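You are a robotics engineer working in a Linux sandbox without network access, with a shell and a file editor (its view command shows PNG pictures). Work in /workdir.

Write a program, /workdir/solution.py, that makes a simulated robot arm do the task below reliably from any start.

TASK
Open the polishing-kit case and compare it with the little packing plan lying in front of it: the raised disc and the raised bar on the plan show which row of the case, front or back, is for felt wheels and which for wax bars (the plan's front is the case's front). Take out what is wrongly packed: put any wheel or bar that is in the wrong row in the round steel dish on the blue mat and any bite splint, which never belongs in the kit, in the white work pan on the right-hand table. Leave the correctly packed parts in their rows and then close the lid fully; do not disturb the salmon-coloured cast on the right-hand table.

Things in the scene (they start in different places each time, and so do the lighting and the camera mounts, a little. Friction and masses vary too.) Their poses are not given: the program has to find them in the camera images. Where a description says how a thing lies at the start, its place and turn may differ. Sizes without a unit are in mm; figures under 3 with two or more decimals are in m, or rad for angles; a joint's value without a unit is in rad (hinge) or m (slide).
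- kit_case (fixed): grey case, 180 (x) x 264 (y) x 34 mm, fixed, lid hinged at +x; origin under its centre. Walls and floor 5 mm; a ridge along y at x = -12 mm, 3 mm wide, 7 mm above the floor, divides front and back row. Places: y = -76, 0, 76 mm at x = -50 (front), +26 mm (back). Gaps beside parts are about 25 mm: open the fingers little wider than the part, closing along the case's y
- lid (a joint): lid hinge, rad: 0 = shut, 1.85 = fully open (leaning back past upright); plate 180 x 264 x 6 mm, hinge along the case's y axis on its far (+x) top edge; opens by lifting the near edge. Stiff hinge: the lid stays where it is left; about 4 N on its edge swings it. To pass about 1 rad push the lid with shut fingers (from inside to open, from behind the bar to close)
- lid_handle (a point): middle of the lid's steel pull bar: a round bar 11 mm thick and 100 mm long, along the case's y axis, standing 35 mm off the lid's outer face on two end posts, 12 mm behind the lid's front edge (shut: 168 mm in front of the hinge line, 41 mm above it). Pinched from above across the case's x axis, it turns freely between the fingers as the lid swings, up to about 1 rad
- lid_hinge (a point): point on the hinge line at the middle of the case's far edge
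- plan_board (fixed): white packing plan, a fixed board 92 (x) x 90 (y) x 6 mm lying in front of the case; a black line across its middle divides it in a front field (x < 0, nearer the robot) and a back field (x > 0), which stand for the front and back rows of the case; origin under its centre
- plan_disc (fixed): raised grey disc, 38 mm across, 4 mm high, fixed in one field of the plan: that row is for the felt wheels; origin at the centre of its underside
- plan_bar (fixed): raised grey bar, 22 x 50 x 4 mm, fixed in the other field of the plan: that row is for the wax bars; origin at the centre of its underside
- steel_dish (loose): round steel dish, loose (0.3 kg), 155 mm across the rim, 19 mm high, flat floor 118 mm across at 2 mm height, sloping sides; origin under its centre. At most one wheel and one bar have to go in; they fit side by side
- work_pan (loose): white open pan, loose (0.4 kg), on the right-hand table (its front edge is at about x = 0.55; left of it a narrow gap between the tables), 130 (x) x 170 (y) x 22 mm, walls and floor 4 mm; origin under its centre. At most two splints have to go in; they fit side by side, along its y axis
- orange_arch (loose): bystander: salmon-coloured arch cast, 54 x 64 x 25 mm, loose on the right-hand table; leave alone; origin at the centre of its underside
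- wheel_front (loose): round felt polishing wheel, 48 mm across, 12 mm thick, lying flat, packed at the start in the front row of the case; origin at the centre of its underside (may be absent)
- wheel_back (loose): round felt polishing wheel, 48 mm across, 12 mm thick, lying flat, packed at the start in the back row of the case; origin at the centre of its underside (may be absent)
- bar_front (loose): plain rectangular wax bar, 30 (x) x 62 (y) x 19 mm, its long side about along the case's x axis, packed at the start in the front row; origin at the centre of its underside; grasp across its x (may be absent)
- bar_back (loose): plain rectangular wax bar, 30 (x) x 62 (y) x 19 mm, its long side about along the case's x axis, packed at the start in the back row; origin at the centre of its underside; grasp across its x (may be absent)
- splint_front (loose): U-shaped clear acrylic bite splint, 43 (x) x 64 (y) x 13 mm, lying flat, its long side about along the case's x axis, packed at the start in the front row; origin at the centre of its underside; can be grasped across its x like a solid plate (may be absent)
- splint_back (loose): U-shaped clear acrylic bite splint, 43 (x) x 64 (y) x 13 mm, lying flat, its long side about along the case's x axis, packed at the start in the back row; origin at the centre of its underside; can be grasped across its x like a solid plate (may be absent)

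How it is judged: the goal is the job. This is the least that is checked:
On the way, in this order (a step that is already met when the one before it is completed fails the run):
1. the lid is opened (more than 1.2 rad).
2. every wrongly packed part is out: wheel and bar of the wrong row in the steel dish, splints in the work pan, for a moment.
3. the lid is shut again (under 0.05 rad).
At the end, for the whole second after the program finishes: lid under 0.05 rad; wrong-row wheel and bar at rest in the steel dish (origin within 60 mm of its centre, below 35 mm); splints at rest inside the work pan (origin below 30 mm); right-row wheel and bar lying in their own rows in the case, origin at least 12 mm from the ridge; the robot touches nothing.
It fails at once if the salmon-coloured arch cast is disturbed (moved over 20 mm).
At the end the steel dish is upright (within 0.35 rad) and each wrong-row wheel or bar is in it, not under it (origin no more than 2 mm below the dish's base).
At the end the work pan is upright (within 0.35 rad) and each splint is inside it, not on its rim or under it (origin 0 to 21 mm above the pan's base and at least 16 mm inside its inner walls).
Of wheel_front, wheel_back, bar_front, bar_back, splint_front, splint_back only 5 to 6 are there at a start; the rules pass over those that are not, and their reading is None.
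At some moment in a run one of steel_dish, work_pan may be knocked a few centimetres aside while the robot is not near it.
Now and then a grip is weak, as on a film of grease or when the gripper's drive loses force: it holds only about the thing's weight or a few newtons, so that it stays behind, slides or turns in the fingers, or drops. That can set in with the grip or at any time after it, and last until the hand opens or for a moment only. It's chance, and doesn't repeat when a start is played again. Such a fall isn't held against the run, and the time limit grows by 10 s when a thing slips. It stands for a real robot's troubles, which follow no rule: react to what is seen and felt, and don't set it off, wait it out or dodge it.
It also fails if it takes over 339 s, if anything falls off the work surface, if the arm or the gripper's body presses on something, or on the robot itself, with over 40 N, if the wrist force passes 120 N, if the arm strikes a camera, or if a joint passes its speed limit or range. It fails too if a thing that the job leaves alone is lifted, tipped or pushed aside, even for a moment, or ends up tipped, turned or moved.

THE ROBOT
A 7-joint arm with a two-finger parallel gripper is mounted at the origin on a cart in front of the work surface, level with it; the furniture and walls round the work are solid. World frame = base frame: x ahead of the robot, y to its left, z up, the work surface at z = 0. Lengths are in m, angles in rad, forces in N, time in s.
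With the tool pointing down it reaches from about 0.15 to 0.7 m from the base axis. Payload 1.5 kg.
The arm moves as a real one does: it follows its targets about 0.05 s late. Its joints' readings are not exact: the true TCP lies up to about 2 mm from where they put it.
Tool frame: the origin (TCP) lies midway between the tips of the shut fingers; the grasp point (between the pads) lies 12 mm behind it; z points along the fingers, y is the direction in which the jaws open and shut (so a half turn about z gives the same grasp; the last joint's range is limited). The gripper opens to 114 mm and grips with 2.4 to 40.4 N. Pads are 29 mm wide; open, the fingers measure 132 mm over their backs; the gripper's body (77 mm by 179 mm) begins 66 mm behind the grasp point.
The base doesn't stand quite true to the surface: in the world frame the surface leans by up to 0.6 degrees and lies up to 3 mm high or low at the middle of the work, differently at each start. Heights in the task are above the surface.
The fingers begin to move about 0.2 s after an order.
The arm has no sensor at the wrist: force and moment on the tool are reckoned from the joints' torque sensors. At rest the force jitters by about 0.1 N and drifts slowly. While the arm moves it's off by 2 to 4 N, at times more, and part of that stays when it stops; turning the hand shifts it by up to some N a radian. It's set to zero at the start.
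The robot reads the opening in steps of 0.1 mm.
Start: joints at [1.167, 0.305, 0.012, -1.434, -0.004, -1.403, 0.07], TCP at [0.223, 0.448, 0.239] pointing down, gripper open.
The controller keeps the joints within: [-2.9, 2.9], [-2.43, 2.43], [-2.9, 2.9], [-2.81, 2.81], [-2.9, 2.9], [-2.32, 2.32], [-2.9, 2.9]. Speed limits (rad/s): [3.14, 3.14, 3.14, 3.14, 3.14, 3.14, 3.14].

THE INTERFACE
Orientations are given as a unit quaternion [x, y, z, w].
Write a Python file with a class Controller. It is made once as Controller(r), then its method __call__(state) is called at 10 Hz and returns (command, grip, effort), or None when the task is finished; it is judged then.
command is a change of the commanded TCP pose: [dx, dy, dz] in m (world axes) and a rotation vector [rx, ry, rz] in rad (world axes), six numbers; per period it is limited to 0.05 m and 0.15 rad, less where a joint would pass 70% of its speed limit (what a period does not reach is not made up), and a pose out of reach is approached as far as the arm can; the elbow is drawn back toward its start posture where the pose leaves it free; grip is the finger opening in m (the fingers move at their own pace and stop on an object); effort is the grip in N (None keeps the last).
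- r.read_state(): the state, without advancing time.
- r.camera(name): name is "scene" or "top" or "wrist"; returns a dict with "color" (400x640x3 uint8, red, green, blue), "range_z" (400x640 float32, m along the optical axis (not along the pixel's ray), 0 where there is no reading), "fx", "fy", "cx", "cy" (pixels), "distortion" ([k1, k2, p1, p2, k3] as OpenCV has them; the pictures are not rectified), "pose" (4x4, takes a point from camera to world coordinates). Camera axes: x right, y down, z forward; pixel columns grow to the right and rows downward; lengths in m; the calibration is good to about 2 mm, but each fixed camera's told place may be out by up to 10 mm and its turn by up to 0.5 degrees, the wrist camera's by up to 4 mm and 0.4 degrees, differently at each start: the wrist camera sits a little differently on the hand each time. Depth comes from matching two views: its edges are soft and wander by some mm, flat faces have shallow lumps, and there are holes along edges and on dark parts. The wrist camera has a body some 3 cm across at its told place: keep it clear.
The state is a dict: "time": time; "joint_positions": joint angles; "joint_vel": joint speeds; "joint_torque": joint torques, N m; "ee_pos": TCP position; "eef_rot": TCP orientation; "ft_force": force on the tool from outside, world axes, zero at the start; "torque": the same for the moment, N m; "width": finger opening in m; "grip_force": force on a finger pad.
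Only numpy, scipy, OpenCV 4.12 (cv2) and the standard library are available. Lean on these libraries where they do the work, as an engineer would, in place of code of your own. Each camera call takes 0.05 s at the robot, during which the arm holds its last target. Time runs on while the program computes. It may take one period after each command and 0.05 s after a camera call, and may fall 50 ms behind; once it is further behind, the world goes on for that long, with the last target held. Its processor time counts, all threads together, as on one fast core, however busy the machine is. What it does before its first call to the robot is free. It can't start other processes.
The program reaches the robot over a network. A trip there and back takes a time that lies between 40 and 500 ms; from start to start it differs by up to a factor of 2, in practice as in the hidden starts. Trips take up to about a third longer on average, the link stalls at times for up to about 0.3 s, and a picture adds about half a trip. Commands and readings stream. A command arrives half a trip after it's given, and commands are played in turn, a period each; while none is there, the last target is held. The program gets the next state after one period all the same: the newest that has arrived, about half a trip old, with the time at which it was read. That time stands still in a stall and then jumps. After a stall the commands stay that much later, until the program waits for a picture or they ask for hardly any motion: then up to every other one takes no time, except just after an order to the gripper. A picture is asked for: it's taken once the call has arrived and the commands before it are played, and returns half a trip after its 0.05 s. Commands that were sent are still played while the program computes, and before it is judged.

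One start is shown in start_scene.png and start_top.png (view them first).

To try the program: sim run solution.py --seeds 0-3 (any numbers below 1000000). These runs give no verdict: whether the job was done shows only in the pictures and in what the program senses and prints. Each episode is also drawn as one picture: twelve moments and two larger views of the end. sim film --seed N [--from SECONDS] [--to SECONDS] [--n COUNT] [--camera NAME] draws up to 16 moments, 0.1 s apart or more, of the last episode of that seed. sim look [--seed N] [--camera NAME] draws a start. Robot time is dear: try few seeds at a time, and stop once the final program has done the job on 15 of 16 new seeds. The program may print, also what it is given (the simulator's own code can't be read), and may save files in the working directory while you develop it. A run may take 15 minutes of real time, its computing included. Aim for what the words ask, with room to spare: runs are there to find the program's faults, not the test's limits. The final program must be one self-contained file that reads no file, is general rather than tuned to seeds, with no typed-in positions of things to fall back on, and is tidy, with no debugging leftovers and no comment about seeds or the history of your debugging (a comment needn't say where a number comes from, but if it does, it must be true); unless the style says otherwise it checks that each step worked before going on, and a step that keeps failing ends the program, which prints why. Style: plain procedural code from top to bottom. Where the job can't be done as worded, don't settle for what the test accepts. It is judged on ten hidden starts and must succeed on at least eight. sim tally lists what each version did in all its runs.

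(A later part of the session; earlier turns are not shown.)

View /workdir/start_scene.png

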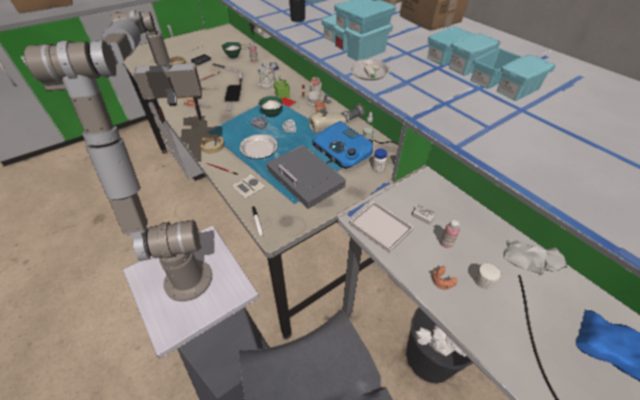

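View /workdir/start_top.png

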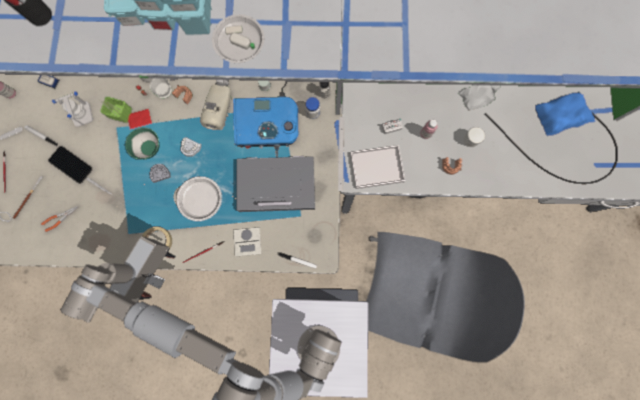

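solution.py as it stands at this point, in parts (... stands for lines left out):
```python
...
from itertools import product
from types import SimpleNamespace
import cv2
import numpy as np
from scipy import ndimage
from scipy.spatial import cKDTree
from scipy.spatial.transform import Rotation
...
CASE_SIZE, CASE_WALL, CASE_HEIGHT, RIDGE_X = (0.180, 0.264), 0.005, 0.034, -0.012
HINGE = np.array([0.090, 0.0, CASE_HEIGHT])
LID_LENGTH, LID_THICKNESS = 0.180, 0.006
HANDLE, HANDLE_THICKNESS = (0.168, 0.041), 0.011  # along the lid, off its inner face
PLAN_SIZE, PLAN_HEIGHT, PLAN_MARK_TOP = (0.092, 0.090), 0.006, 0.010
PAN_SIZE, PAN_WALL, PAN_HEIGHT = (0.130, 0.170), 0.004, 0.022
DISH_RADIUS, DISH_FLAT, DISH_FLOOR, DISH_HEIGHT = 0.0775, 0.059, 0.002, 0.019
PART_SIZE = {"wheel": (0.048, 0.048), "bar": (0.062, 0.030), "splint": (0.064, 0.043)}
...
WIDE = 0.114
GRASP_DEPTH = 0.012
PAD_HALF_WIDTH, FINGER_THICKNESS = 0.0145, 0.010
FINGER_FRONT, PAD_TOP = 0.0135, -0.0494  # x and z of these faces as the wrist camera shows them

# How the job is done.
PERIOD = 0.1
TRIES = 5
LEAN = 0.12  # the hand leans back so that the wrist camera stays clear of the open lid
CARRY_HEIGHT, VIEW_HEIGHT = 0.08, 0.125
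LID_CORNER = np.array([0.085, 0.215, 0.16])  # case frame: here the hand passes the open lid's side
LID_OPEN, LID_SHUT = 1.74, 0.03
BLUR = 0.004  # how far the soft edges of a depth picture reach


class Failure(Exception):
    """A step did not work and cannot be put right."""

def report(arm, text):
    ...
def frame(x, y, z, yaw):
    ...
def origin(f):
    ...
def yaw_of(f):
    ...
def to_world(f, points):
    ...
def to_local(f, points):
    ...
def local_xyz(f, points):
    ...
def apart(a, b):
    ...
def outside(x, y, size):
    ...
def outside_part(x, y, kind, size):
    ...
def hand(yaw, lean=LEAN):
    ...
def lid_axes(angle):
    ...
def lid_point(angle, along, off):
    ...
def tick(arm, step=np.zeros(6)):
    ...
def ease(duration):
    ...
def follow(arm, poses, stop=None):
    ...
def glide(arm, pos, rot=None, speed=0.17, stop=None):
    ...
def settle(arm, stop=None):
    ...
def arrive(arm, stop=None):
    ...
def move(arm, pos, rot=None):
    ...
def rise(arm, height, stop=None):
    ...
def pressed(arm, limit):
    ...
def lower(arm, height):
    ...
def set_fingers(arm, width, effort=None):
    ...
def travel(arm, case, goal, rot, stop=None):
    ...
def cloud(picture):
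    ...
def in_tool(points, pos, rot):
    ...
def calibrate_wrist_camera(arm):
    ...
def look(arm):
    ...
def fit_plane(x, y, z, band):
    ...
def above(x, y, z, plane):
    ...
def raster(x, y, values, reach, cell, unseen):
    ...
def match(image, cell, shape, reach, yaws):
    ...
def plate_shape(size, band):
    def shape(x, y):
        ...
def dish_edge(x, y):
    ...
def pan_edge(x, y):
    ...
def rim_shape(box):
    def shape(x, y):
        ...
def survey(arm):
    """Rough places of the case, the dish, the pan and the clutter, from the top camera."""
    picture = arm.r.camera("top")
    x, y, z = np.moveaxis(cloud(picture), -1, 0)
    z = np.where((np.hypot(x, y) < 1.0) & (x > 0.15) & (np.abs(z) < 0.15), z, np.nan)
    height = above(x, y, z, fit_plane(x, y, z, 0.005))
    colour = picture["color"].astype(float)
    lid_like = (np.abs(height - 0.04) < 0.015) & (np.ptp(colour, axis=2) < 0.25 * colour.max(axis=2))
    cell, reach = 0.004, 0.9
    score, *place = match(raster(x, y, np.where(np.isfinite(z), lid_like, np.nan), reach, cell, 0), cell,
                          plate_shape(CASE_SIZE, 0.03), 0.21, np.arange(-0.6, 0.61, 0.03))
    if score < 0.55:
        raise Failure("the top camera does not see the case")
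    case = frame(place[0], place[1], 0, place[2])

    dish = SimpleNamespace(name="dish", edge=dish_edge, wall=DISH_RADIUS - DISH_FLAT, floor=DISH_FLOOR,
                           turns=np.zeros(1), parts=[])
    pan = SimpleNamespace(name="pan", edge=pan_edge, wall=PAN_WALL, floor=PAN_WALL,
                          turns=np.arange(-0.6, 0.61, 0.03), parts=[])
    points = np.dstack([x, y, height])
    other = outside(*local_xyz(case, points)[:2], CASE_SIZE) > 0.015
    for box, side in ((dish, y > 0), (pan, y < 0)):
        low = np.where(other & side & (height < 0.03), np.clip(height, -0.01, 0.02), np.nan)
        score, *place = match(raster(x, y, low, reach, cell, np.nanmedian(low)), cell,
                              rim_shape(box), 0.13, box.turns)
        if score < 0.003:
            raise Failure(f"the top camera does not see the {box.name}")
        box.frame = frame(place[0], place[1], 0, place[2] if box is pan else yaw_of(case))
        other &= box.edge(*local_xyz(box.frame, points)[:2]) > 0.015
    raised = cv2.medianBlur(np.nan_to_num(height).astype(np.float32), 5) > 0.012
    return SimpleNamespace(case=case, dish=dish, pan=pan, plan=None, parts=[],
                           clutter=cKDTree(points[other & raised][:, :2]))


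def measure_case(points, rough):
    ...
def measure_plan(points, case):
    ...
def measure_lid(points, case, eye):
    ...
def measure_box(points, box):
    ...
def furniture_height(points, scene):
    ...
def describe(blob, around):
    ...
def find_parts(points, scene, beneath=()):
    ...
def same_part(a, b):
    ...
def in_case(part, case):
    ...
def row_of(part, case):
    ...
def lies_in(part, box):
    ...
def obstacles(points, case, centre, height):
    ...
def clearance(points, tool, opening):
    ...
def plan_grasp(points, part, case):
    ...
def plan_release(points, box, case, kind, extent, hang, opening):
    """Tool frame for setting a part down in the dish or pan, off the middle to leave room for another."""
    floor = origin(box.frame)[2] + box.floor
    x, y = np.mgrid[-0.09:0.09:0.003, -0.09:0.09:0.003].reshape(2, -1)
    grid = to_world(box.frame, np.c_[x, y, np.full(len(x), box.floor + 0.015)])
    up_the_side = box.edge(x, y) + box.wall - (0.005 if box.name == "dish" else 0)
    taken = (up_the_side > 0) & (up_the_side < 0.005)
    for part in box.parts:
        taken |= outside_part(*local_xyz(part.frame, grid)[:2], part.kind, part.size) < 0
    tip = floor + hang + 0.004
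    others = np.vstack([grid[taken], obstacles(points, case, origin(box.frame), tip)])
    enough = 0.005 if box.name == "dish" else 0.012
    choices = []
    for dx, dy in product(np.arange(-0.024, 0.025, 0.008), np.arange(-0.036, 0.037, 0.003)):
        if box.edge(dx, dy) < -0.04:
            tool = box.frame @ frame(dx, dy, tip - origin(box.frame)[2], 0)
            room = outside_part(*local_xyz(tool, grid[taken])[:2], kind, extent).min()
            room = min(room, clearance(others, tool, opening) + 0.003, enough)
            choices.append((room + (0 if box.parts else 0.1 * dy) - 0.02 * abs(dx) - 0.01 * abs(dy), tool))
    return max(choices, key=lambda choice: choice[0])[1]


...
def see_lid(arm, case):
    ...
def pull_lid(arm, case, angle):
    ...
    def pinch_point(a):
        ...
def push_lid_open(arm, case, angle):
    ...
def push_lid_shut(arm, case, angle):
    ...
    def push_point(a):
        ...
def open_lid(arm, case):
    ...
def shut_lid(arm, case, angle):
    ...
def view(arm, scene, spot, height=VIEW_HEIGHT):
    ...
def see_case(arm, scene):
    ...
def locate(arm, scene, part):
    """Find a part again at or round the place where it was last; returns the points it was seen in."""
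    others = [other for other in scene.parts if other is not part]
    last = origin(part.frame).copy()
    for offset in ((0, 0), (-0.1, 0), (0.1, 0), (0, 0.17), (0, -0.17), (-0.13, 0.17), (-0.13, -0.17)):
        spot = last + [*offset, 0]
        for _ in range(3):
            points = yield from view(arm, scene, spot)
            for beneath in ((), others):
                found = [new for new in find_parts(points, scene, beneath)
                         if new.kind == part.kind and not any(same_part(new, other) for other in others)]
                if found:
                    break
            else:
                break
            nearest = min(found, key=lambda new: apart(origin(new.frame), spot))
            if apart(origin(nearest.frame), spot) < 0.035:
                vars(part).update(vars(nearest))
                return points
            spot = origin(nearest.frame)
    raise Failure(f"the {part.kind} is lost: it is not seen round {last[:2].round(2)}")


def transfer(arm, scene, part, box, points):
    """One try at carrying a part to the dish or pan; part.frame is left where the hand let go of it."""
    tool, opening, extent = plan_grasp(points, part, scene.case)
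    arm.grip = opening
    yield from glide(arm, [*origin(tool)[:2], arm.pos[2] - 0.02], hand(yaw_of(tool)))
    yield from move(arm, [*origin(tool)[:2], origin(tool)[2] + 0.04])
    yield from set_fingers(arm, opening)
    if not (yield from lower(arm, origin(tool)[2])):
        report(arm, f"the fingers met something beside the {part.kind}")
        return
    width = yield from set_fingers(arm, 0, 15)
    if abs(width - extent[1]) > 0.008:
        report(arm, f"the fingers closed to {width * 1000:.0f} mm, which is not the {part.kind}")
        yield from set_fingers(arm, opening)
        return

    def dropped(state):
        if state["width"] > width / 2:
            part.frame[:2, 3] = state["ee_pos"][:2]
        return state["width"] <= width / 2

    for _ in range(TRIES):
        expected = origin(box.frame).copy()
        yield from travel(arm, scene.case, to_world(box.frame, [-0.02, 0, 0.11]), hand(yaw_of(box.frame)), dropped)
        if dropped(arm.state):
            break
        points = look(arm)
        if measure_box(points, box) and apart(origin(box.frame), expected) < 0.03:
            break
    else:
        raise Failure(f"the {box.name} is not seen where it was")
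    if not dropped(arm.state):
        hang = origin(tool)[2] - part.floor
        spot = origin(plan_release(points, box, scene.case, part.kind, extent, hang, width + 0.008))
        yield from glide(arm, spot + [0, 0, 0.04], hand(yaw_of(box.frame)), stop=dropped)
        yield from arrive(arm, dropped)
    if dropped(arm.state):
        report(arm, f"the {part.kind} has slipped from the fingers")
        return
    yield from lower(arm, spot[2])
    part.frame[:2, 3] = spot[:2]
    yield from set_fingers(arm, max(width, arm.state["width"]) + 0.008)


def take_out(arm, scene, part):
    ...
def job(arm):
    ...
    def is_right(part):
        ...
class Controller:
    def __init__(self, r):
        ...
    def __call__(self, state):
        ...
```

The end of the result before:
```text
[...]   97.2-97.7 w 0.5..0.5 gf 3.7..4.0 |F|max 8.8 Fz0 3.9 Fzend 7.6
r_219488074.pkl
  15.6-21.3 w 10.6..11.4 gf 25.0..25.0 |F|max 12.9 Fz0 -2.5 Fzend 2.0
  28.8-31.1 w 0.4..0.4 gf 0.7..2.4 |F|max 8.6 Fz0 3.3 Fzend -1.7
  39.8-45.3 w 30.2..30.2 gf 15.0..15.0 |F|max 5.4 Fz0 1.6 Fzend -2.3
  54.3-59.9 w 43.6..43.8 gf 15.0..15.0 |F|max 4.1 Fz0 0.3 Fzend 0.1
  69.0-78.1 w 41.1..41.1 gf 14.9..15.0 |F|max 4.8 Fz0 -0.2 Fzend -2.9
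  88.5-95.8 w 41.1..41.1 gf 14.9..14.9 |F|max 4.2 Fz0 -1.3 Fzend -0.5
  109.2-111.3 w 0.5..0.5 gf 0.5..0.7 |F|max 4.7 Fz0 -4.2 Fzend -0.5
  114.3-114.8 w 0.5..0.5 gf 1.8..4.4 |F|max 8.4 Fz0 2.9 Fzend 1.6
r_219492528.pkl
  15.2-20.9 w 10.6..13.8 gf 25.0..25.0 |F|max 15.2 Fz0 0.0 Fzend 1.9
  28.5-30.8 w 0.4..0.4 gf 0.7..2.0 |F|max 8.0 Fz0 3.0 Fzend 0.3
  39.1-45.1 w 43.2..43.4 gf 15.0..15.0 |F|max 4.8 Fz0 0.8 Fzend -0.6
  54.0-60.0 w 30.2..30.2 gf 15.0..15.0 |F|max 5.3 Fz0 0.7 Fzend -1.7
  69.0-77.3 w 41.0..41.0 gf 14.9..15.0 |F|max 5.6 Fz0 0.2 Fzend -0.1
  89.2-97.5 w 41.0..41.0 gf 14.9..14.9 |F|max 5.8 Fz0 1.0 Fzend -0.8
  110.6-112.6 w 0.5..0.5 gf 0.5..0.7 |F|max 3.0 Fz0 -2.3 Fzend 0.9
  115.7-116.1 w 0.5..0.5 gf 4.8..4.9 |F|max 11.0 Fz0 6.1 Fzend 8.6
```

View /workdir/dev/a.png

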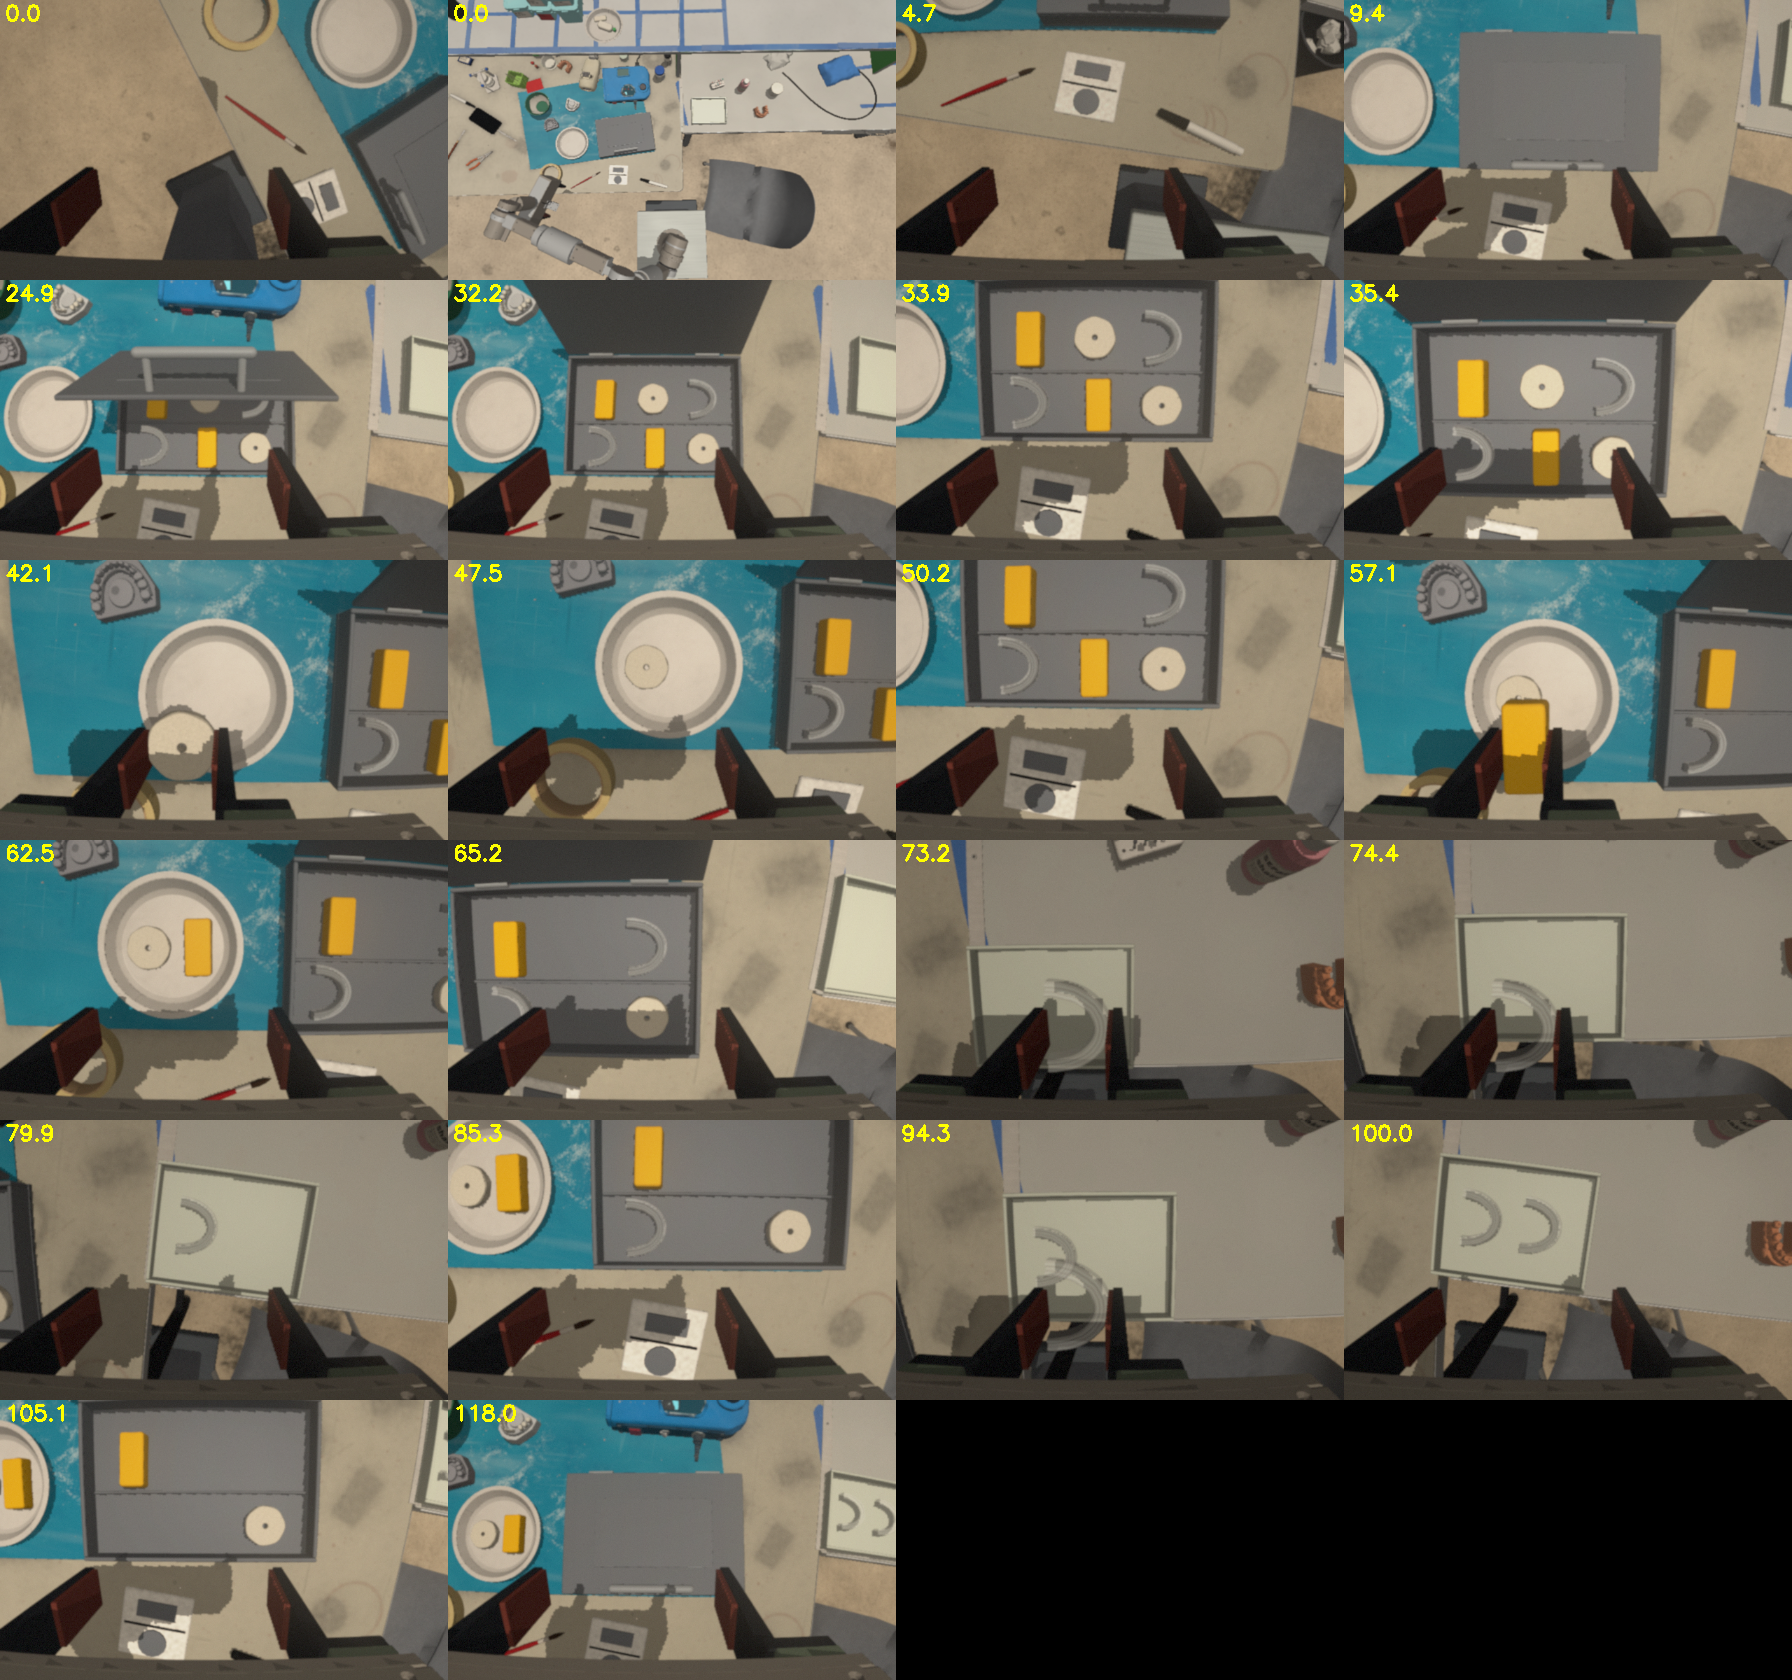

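```bash
cd /workdir; python3 - <<'E'
s=open('solution.py').read()
def rep(a,b):
    global s
    assert s.count(a)==1,a
    s=s.replace(a,b)
rep('''    for box, side in ((dish, y > 0), (pan, y < 0)):
        low = np.where(other & side & (height < 0.03), np.clip(height, -0.01, 0.02), np.nan)
        score, *place = match(raster(x, y, low, reach, cell, np.nanmedian(low)), cell,
                              rim_shape(box), 0.13, box.turns)
        if score < 0.003:
''','''    smooth = cv2.GaussianBlur(np.nan_to_num(height), (0, 0), 0.8)
    relief = smooth - ndimage.median_filter(smooth, (1, 21))
    relief = np.maximum(relief, smooth - ndimage.median_filter(smooth, (21, 1)))
    for box, side in ((dish, y > 0), (pan, y < 0)):
        ridges = np.where(other & side & np.isfinite(height), np.clip(relief / 0.006, 0, 1), np.nan)
        score, *place = match(raster(x, y, ridges, reach, cell, 0), cell, rim_shape(box), 0.13, box.turns)
        if score < 0.3:
''')
open('dev/try.py','w').write(s)
E
cd dev; cat > off2.py <<'E'
import sys,importlib.util
sp=importlib.util.spec_from_file_location('S',sys.argv[1]);S=importlib.util.module_from_spec(sp);sp.loader.exec_module(S)
import numpy as np,pickle,glob,time
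from types import SimpleNamespace as N
np.set_printoptions(precision=4,suppress=True,linewidth=170)
m0=S.match
def m(*a):
    r=m0(*a)
    if a[3]<.2:
        im=a[0].copy();c=len(im)//2;i,j=int(c+r[1]/a[1]),int(c+r[2]/a[1]);k=int(.1/a[1]);im[max(0,i-k):i+k,max(0,j-k):j+k]=np.median(im);print('  ',np.array(r),'next %.4f'%m0(im,*a[1:])[0],end='')
    return r
S.match=m
T=[pickle.load(open(f,'rb'))['top'] for f in sorted(glob.glob('d_*.pkl'))]+[pickle.load(open(f,'rb'))[0][1][1] for f in sorted(glob.glob('r_*.pkl'))]
for p in T:
    t=time.time();S.survey(N(r=N(camera=lambda n:p)));print('  %.1f'%(time.time()-t))
E
python3 off2.py try.py
```

```text
   [0.713 0.472 0.484 0.   ] next 0.3511   [ 0.4433  0.62   -0.18    0.03  ] next 0.1550  1.7
   [0.8757 0.488  0.464  0.    ] next 0.2546   [ 0.4609  0.636  -0.172   0.09  ] next 0.1346  1.1
   [0.8457 0.48   0.48   0.    ] next 0.2812   [ 0.5504  0.636  -0.232   0.18  ] next 0.1640  1.4
   [0.8513 0.5    0.404  0.    ] next 0.2544   [ 0.4065  0.624  -0.184  -0.09  ] next 0.1469  0.6
   [0.8897 0.476  0.464  0.    ] next 0.2187   [ 0.4017  0.628  -0.2     0.06  ] next 0.1582  0.9
   [0.7663 0.508  0.428  0.    ] next 0.3325   [ 0.3831  0.62   -0.256   0.18  ] next 0.1529  0.7
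   [0.8549 0.488  0.464  0.    ] next 0.2836   [ 0.4763  0.64   -0.172   0.03  ] next 0.1491  0.6
   [0.8489 0.48   0.48   0.    ] next 0.2718   [ 0.4999  0.636  -0.232   0.18  ] next 0.1697  0.6
   [0.7799 0.504  0.404  0.    ] next 0.2753   [ 0.409  0.62  -0.184 -0.06 ] next 0.1746  0.6
   [0.8115 0.472  0.484  0.    ] next 0.2802   [ 0.381  0.62  -0.184  0.03 ] next 0.1593  0.8
```

```bash
cd /workdir; cp dev/try.py solution.py; python3 - <<'E'
s=open('solution.py').read()
def rep(a,b):
    global s
    assert s.count(a)==1,a
    s=s.replace(a,b)
rep("if score < 0.3:","if score < 0.22:")
rep("if abs(width - extent[1]) > 0.008:","if abs(width - extent[1]) > 0.01:")
rep("last + [*offset, 0]\n","last + [*offset, 0]\n        spot[:2] *= min(1, REACH / np.hypot(*spot[:2]))\n")
rep("LID_OPEN, LID_SHUT =","REACH = 0.72  # no search goes further from the base axis\nLID_OPEN, LID_SHUT =")
rep('''    enough = 0.005 if box.name == "dish" else 0.012
''','''    enough, aim = (0.005, 0) if box.name == "dish" else (0.012, -0.008)
''')
rep("0.02 * abs(dx) - 0.01","0.02 * abs(dx - aim) - 0.01")
open('solution.py','w').write(s)
E
cd dev; cat > drop_tail.py <<'E'

_C2=Controller
class Controller(_C2):
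    def __init__(s,r):
        _C2.__init__(s,r); s.rng=np.random.default_rng(); s.held=0; s.when=None; s.open=0; s.n=0; s.armed=True
    def __call__(s,st):
        out=_C2.__call__(s,st)
        if out is None: return None
        if s.open>0:
            s.open-=1
            return (out[0],s.w if out[1]==0 else out[1],out[2])
        if st['grip_force']>10 and st['width']>.008 and out[1]==0:
            if s.held==0:
                s.n+=1
                s.when=(s.rng.integers(12,40) if st['width']<.02 else s.rng.integers(7,32 if not .039<st['width']<.042 else 45)) if (s.armed and st['time']<230) else -1
                s.armed=not s.armed
            s.held+=1
            if s.held==s.when:
                s.open=5; s.w=st['width']+(.006 if st['width']>.02 else .004); print('       INJECT %.1f'%st['time'],st['ee_pos'].round(3))
        elif st['grip_force']<1: s.held=0
        return out
E
cat ../solution.py rec_tail.py drop_tail.py > drop.py; mkdir -p old; mv r_*.pkl old; cd ..; time sim run dev/drop.py --seeds 4-7
```

```text
seed 4: ran (138.63 s, 7.22 s of it while the program computed)
  peaks (forces smoothed over 0.04 s; joint_speed as a share of its limit): {'wrist_N': 13.53, 'joint_speed': 0.42}
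  printed:
       6.7 s  the plan puts the wheels in the front row
           INJECT 20.9 [0.548 0.167 0.182]
      26.6 s  the lid stands at 0.99 rad
      34.0 s  the lid stands at 1.82 rad
      35.7 s  to stay: bar, wheel; to go: bar, splint, splint
      50.0 s  the bar lies in the dish
           INJECT 57.0 [0.573 0.238 0.029]
      58.3 s  the splint has slipped from the fingers
      76.4 s  the splint lies in the pan
           INJECT 93.4 [ 0.592 -0.045  0.164]
      94.7 s  the splint has slipped from the fingers
     119.6 s  the splint lies in the pan
     136.9 s  the lid stands at -0.00 rad
     136.9 s  done
    /workdir/dev/r_220100529.pkl
seed 5: ran (118.51 s, 5.68 s of it while the program computed)
  peaks (forces smoothed over 0.04 s; joint_speed as a share of its limit): {'wrist_N': 13.86, 'joint_speed': 0.46}
  printed:
       6.7 s  the plan puts the wheels in the front row
           INJECT 21.6 [0.555 0.174 0.191]
      27.1 s  the lid stands at 1.00 rad
      34.4 s  the lid stands at 1.82 rad
      36.1 s  to stay: bar, wheel; to go: wheel, bar, splint, splint
           INJECT 43.6 [0.499 0.382 0.109]
      45.2 s  the wheel has slipped from the fingers
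      48.7 s  the wheel lies in the dish
      64.0 s  the bar lies in the dish
           INJECT 74.7 [ 0.6  -0.26  0.11]
      76.8 s  the splint has slipped from the fingers
      78.3 s  the splint lies in the pan
      99.0 s  the splint lies in the pan
     116.8 s  the lid stands at -0.00 rad
     116.8 s  done
    /workdir/dev/r_220044064.pkl
seed 6: ran (195.07 s, 7.27 s of it while the program computed)
  peaks (forces smoothed over 0.04 s; joint_speed as a share of its limit): {'wrist_N': 14.28, 'joint_speed': 0.43}
  printed:
       5.3 s  the plan puts the wheels in the back row
           INJECT 18.9 [0.495 0.144 0.163]
      24.8 s  the lid stands at 0.99 rad
      32.6 s  the lid stands at 1.83 rad
      34.5 s  to stay: bar, wheel; to go: bar, wheel, splint, splint
           INJECT 41.5 [0.537 0.069 0.062]
      42.8 s  the bar has slipped from the fingers
      62.1 s  the bar lies in the dish
           INJECT 72.6 [0.468 0.18  0.095]
      73.9 s  the wheel has slipped from the fingers
      93.6 s  the wheel lies in the dish
           INJECT 108.9 [ 0.59  -0.072  0.165]
     110.2 s  the splint has slipped from the fingers
     136.9 s  the splint lies in the pan
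           INJECT 149.3 [0.512 0.064 0.117]
     150.6 s  the splint has slipped from the fingers
     173.8 s  the splint lies in the pan
     193.2 s  the lid stands at -0.00 rad
     193.2 s  done
    /workdir/dev/r_220328332.pkl
seed 7: ran (120.74 s, 6.27 s of it while the program computed)
  peaks (forces smoothed over 0.04 s; joint_speed as a share of its limit): {'wrist_N': 12.37, 'joint_speed': 0.43}
  printed:
       5.8 s  the plan puts the wheels in the back row
           INJECT 20.4 [0.517 0.184 0.173]
      26.4 s  the lid stands at 0.99 rad
      33.9 s  the lid stands at 1.82 rad
      35.5 s  to stay: bar, wheel; to go: bar, wheel, splint, splint
      52.3 s  the bar lies in the dish
           INJECT 62.1 [0.393 0.447 0.117]
      69.7 s  the wheel lies in the dish
      86.2 s  the splint lies in the pan
           INJECT 97.0 [ 0.588 -0.039  0.165]
      98.3 s  the splint has slipped from the fingers
     118.9 s  stopped: the splint is lost: it is not seen round [ 0.63 -0.18]
    /workdir/dev/r_220065301.pkl
seed 4 drawn, picture: /workdir/pics/film_15_4.png
seed 5 drawn, picture: /workdir/pics/film_15_5.png
seed 6 drawn, picture: /workdir/pics/film_15_6.png
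seed 7 drawn, picture: /workdir/pics/film_15_7.png
4 run

real	12m56.262s
user	0m0.061s
sys	0m0.027s
```

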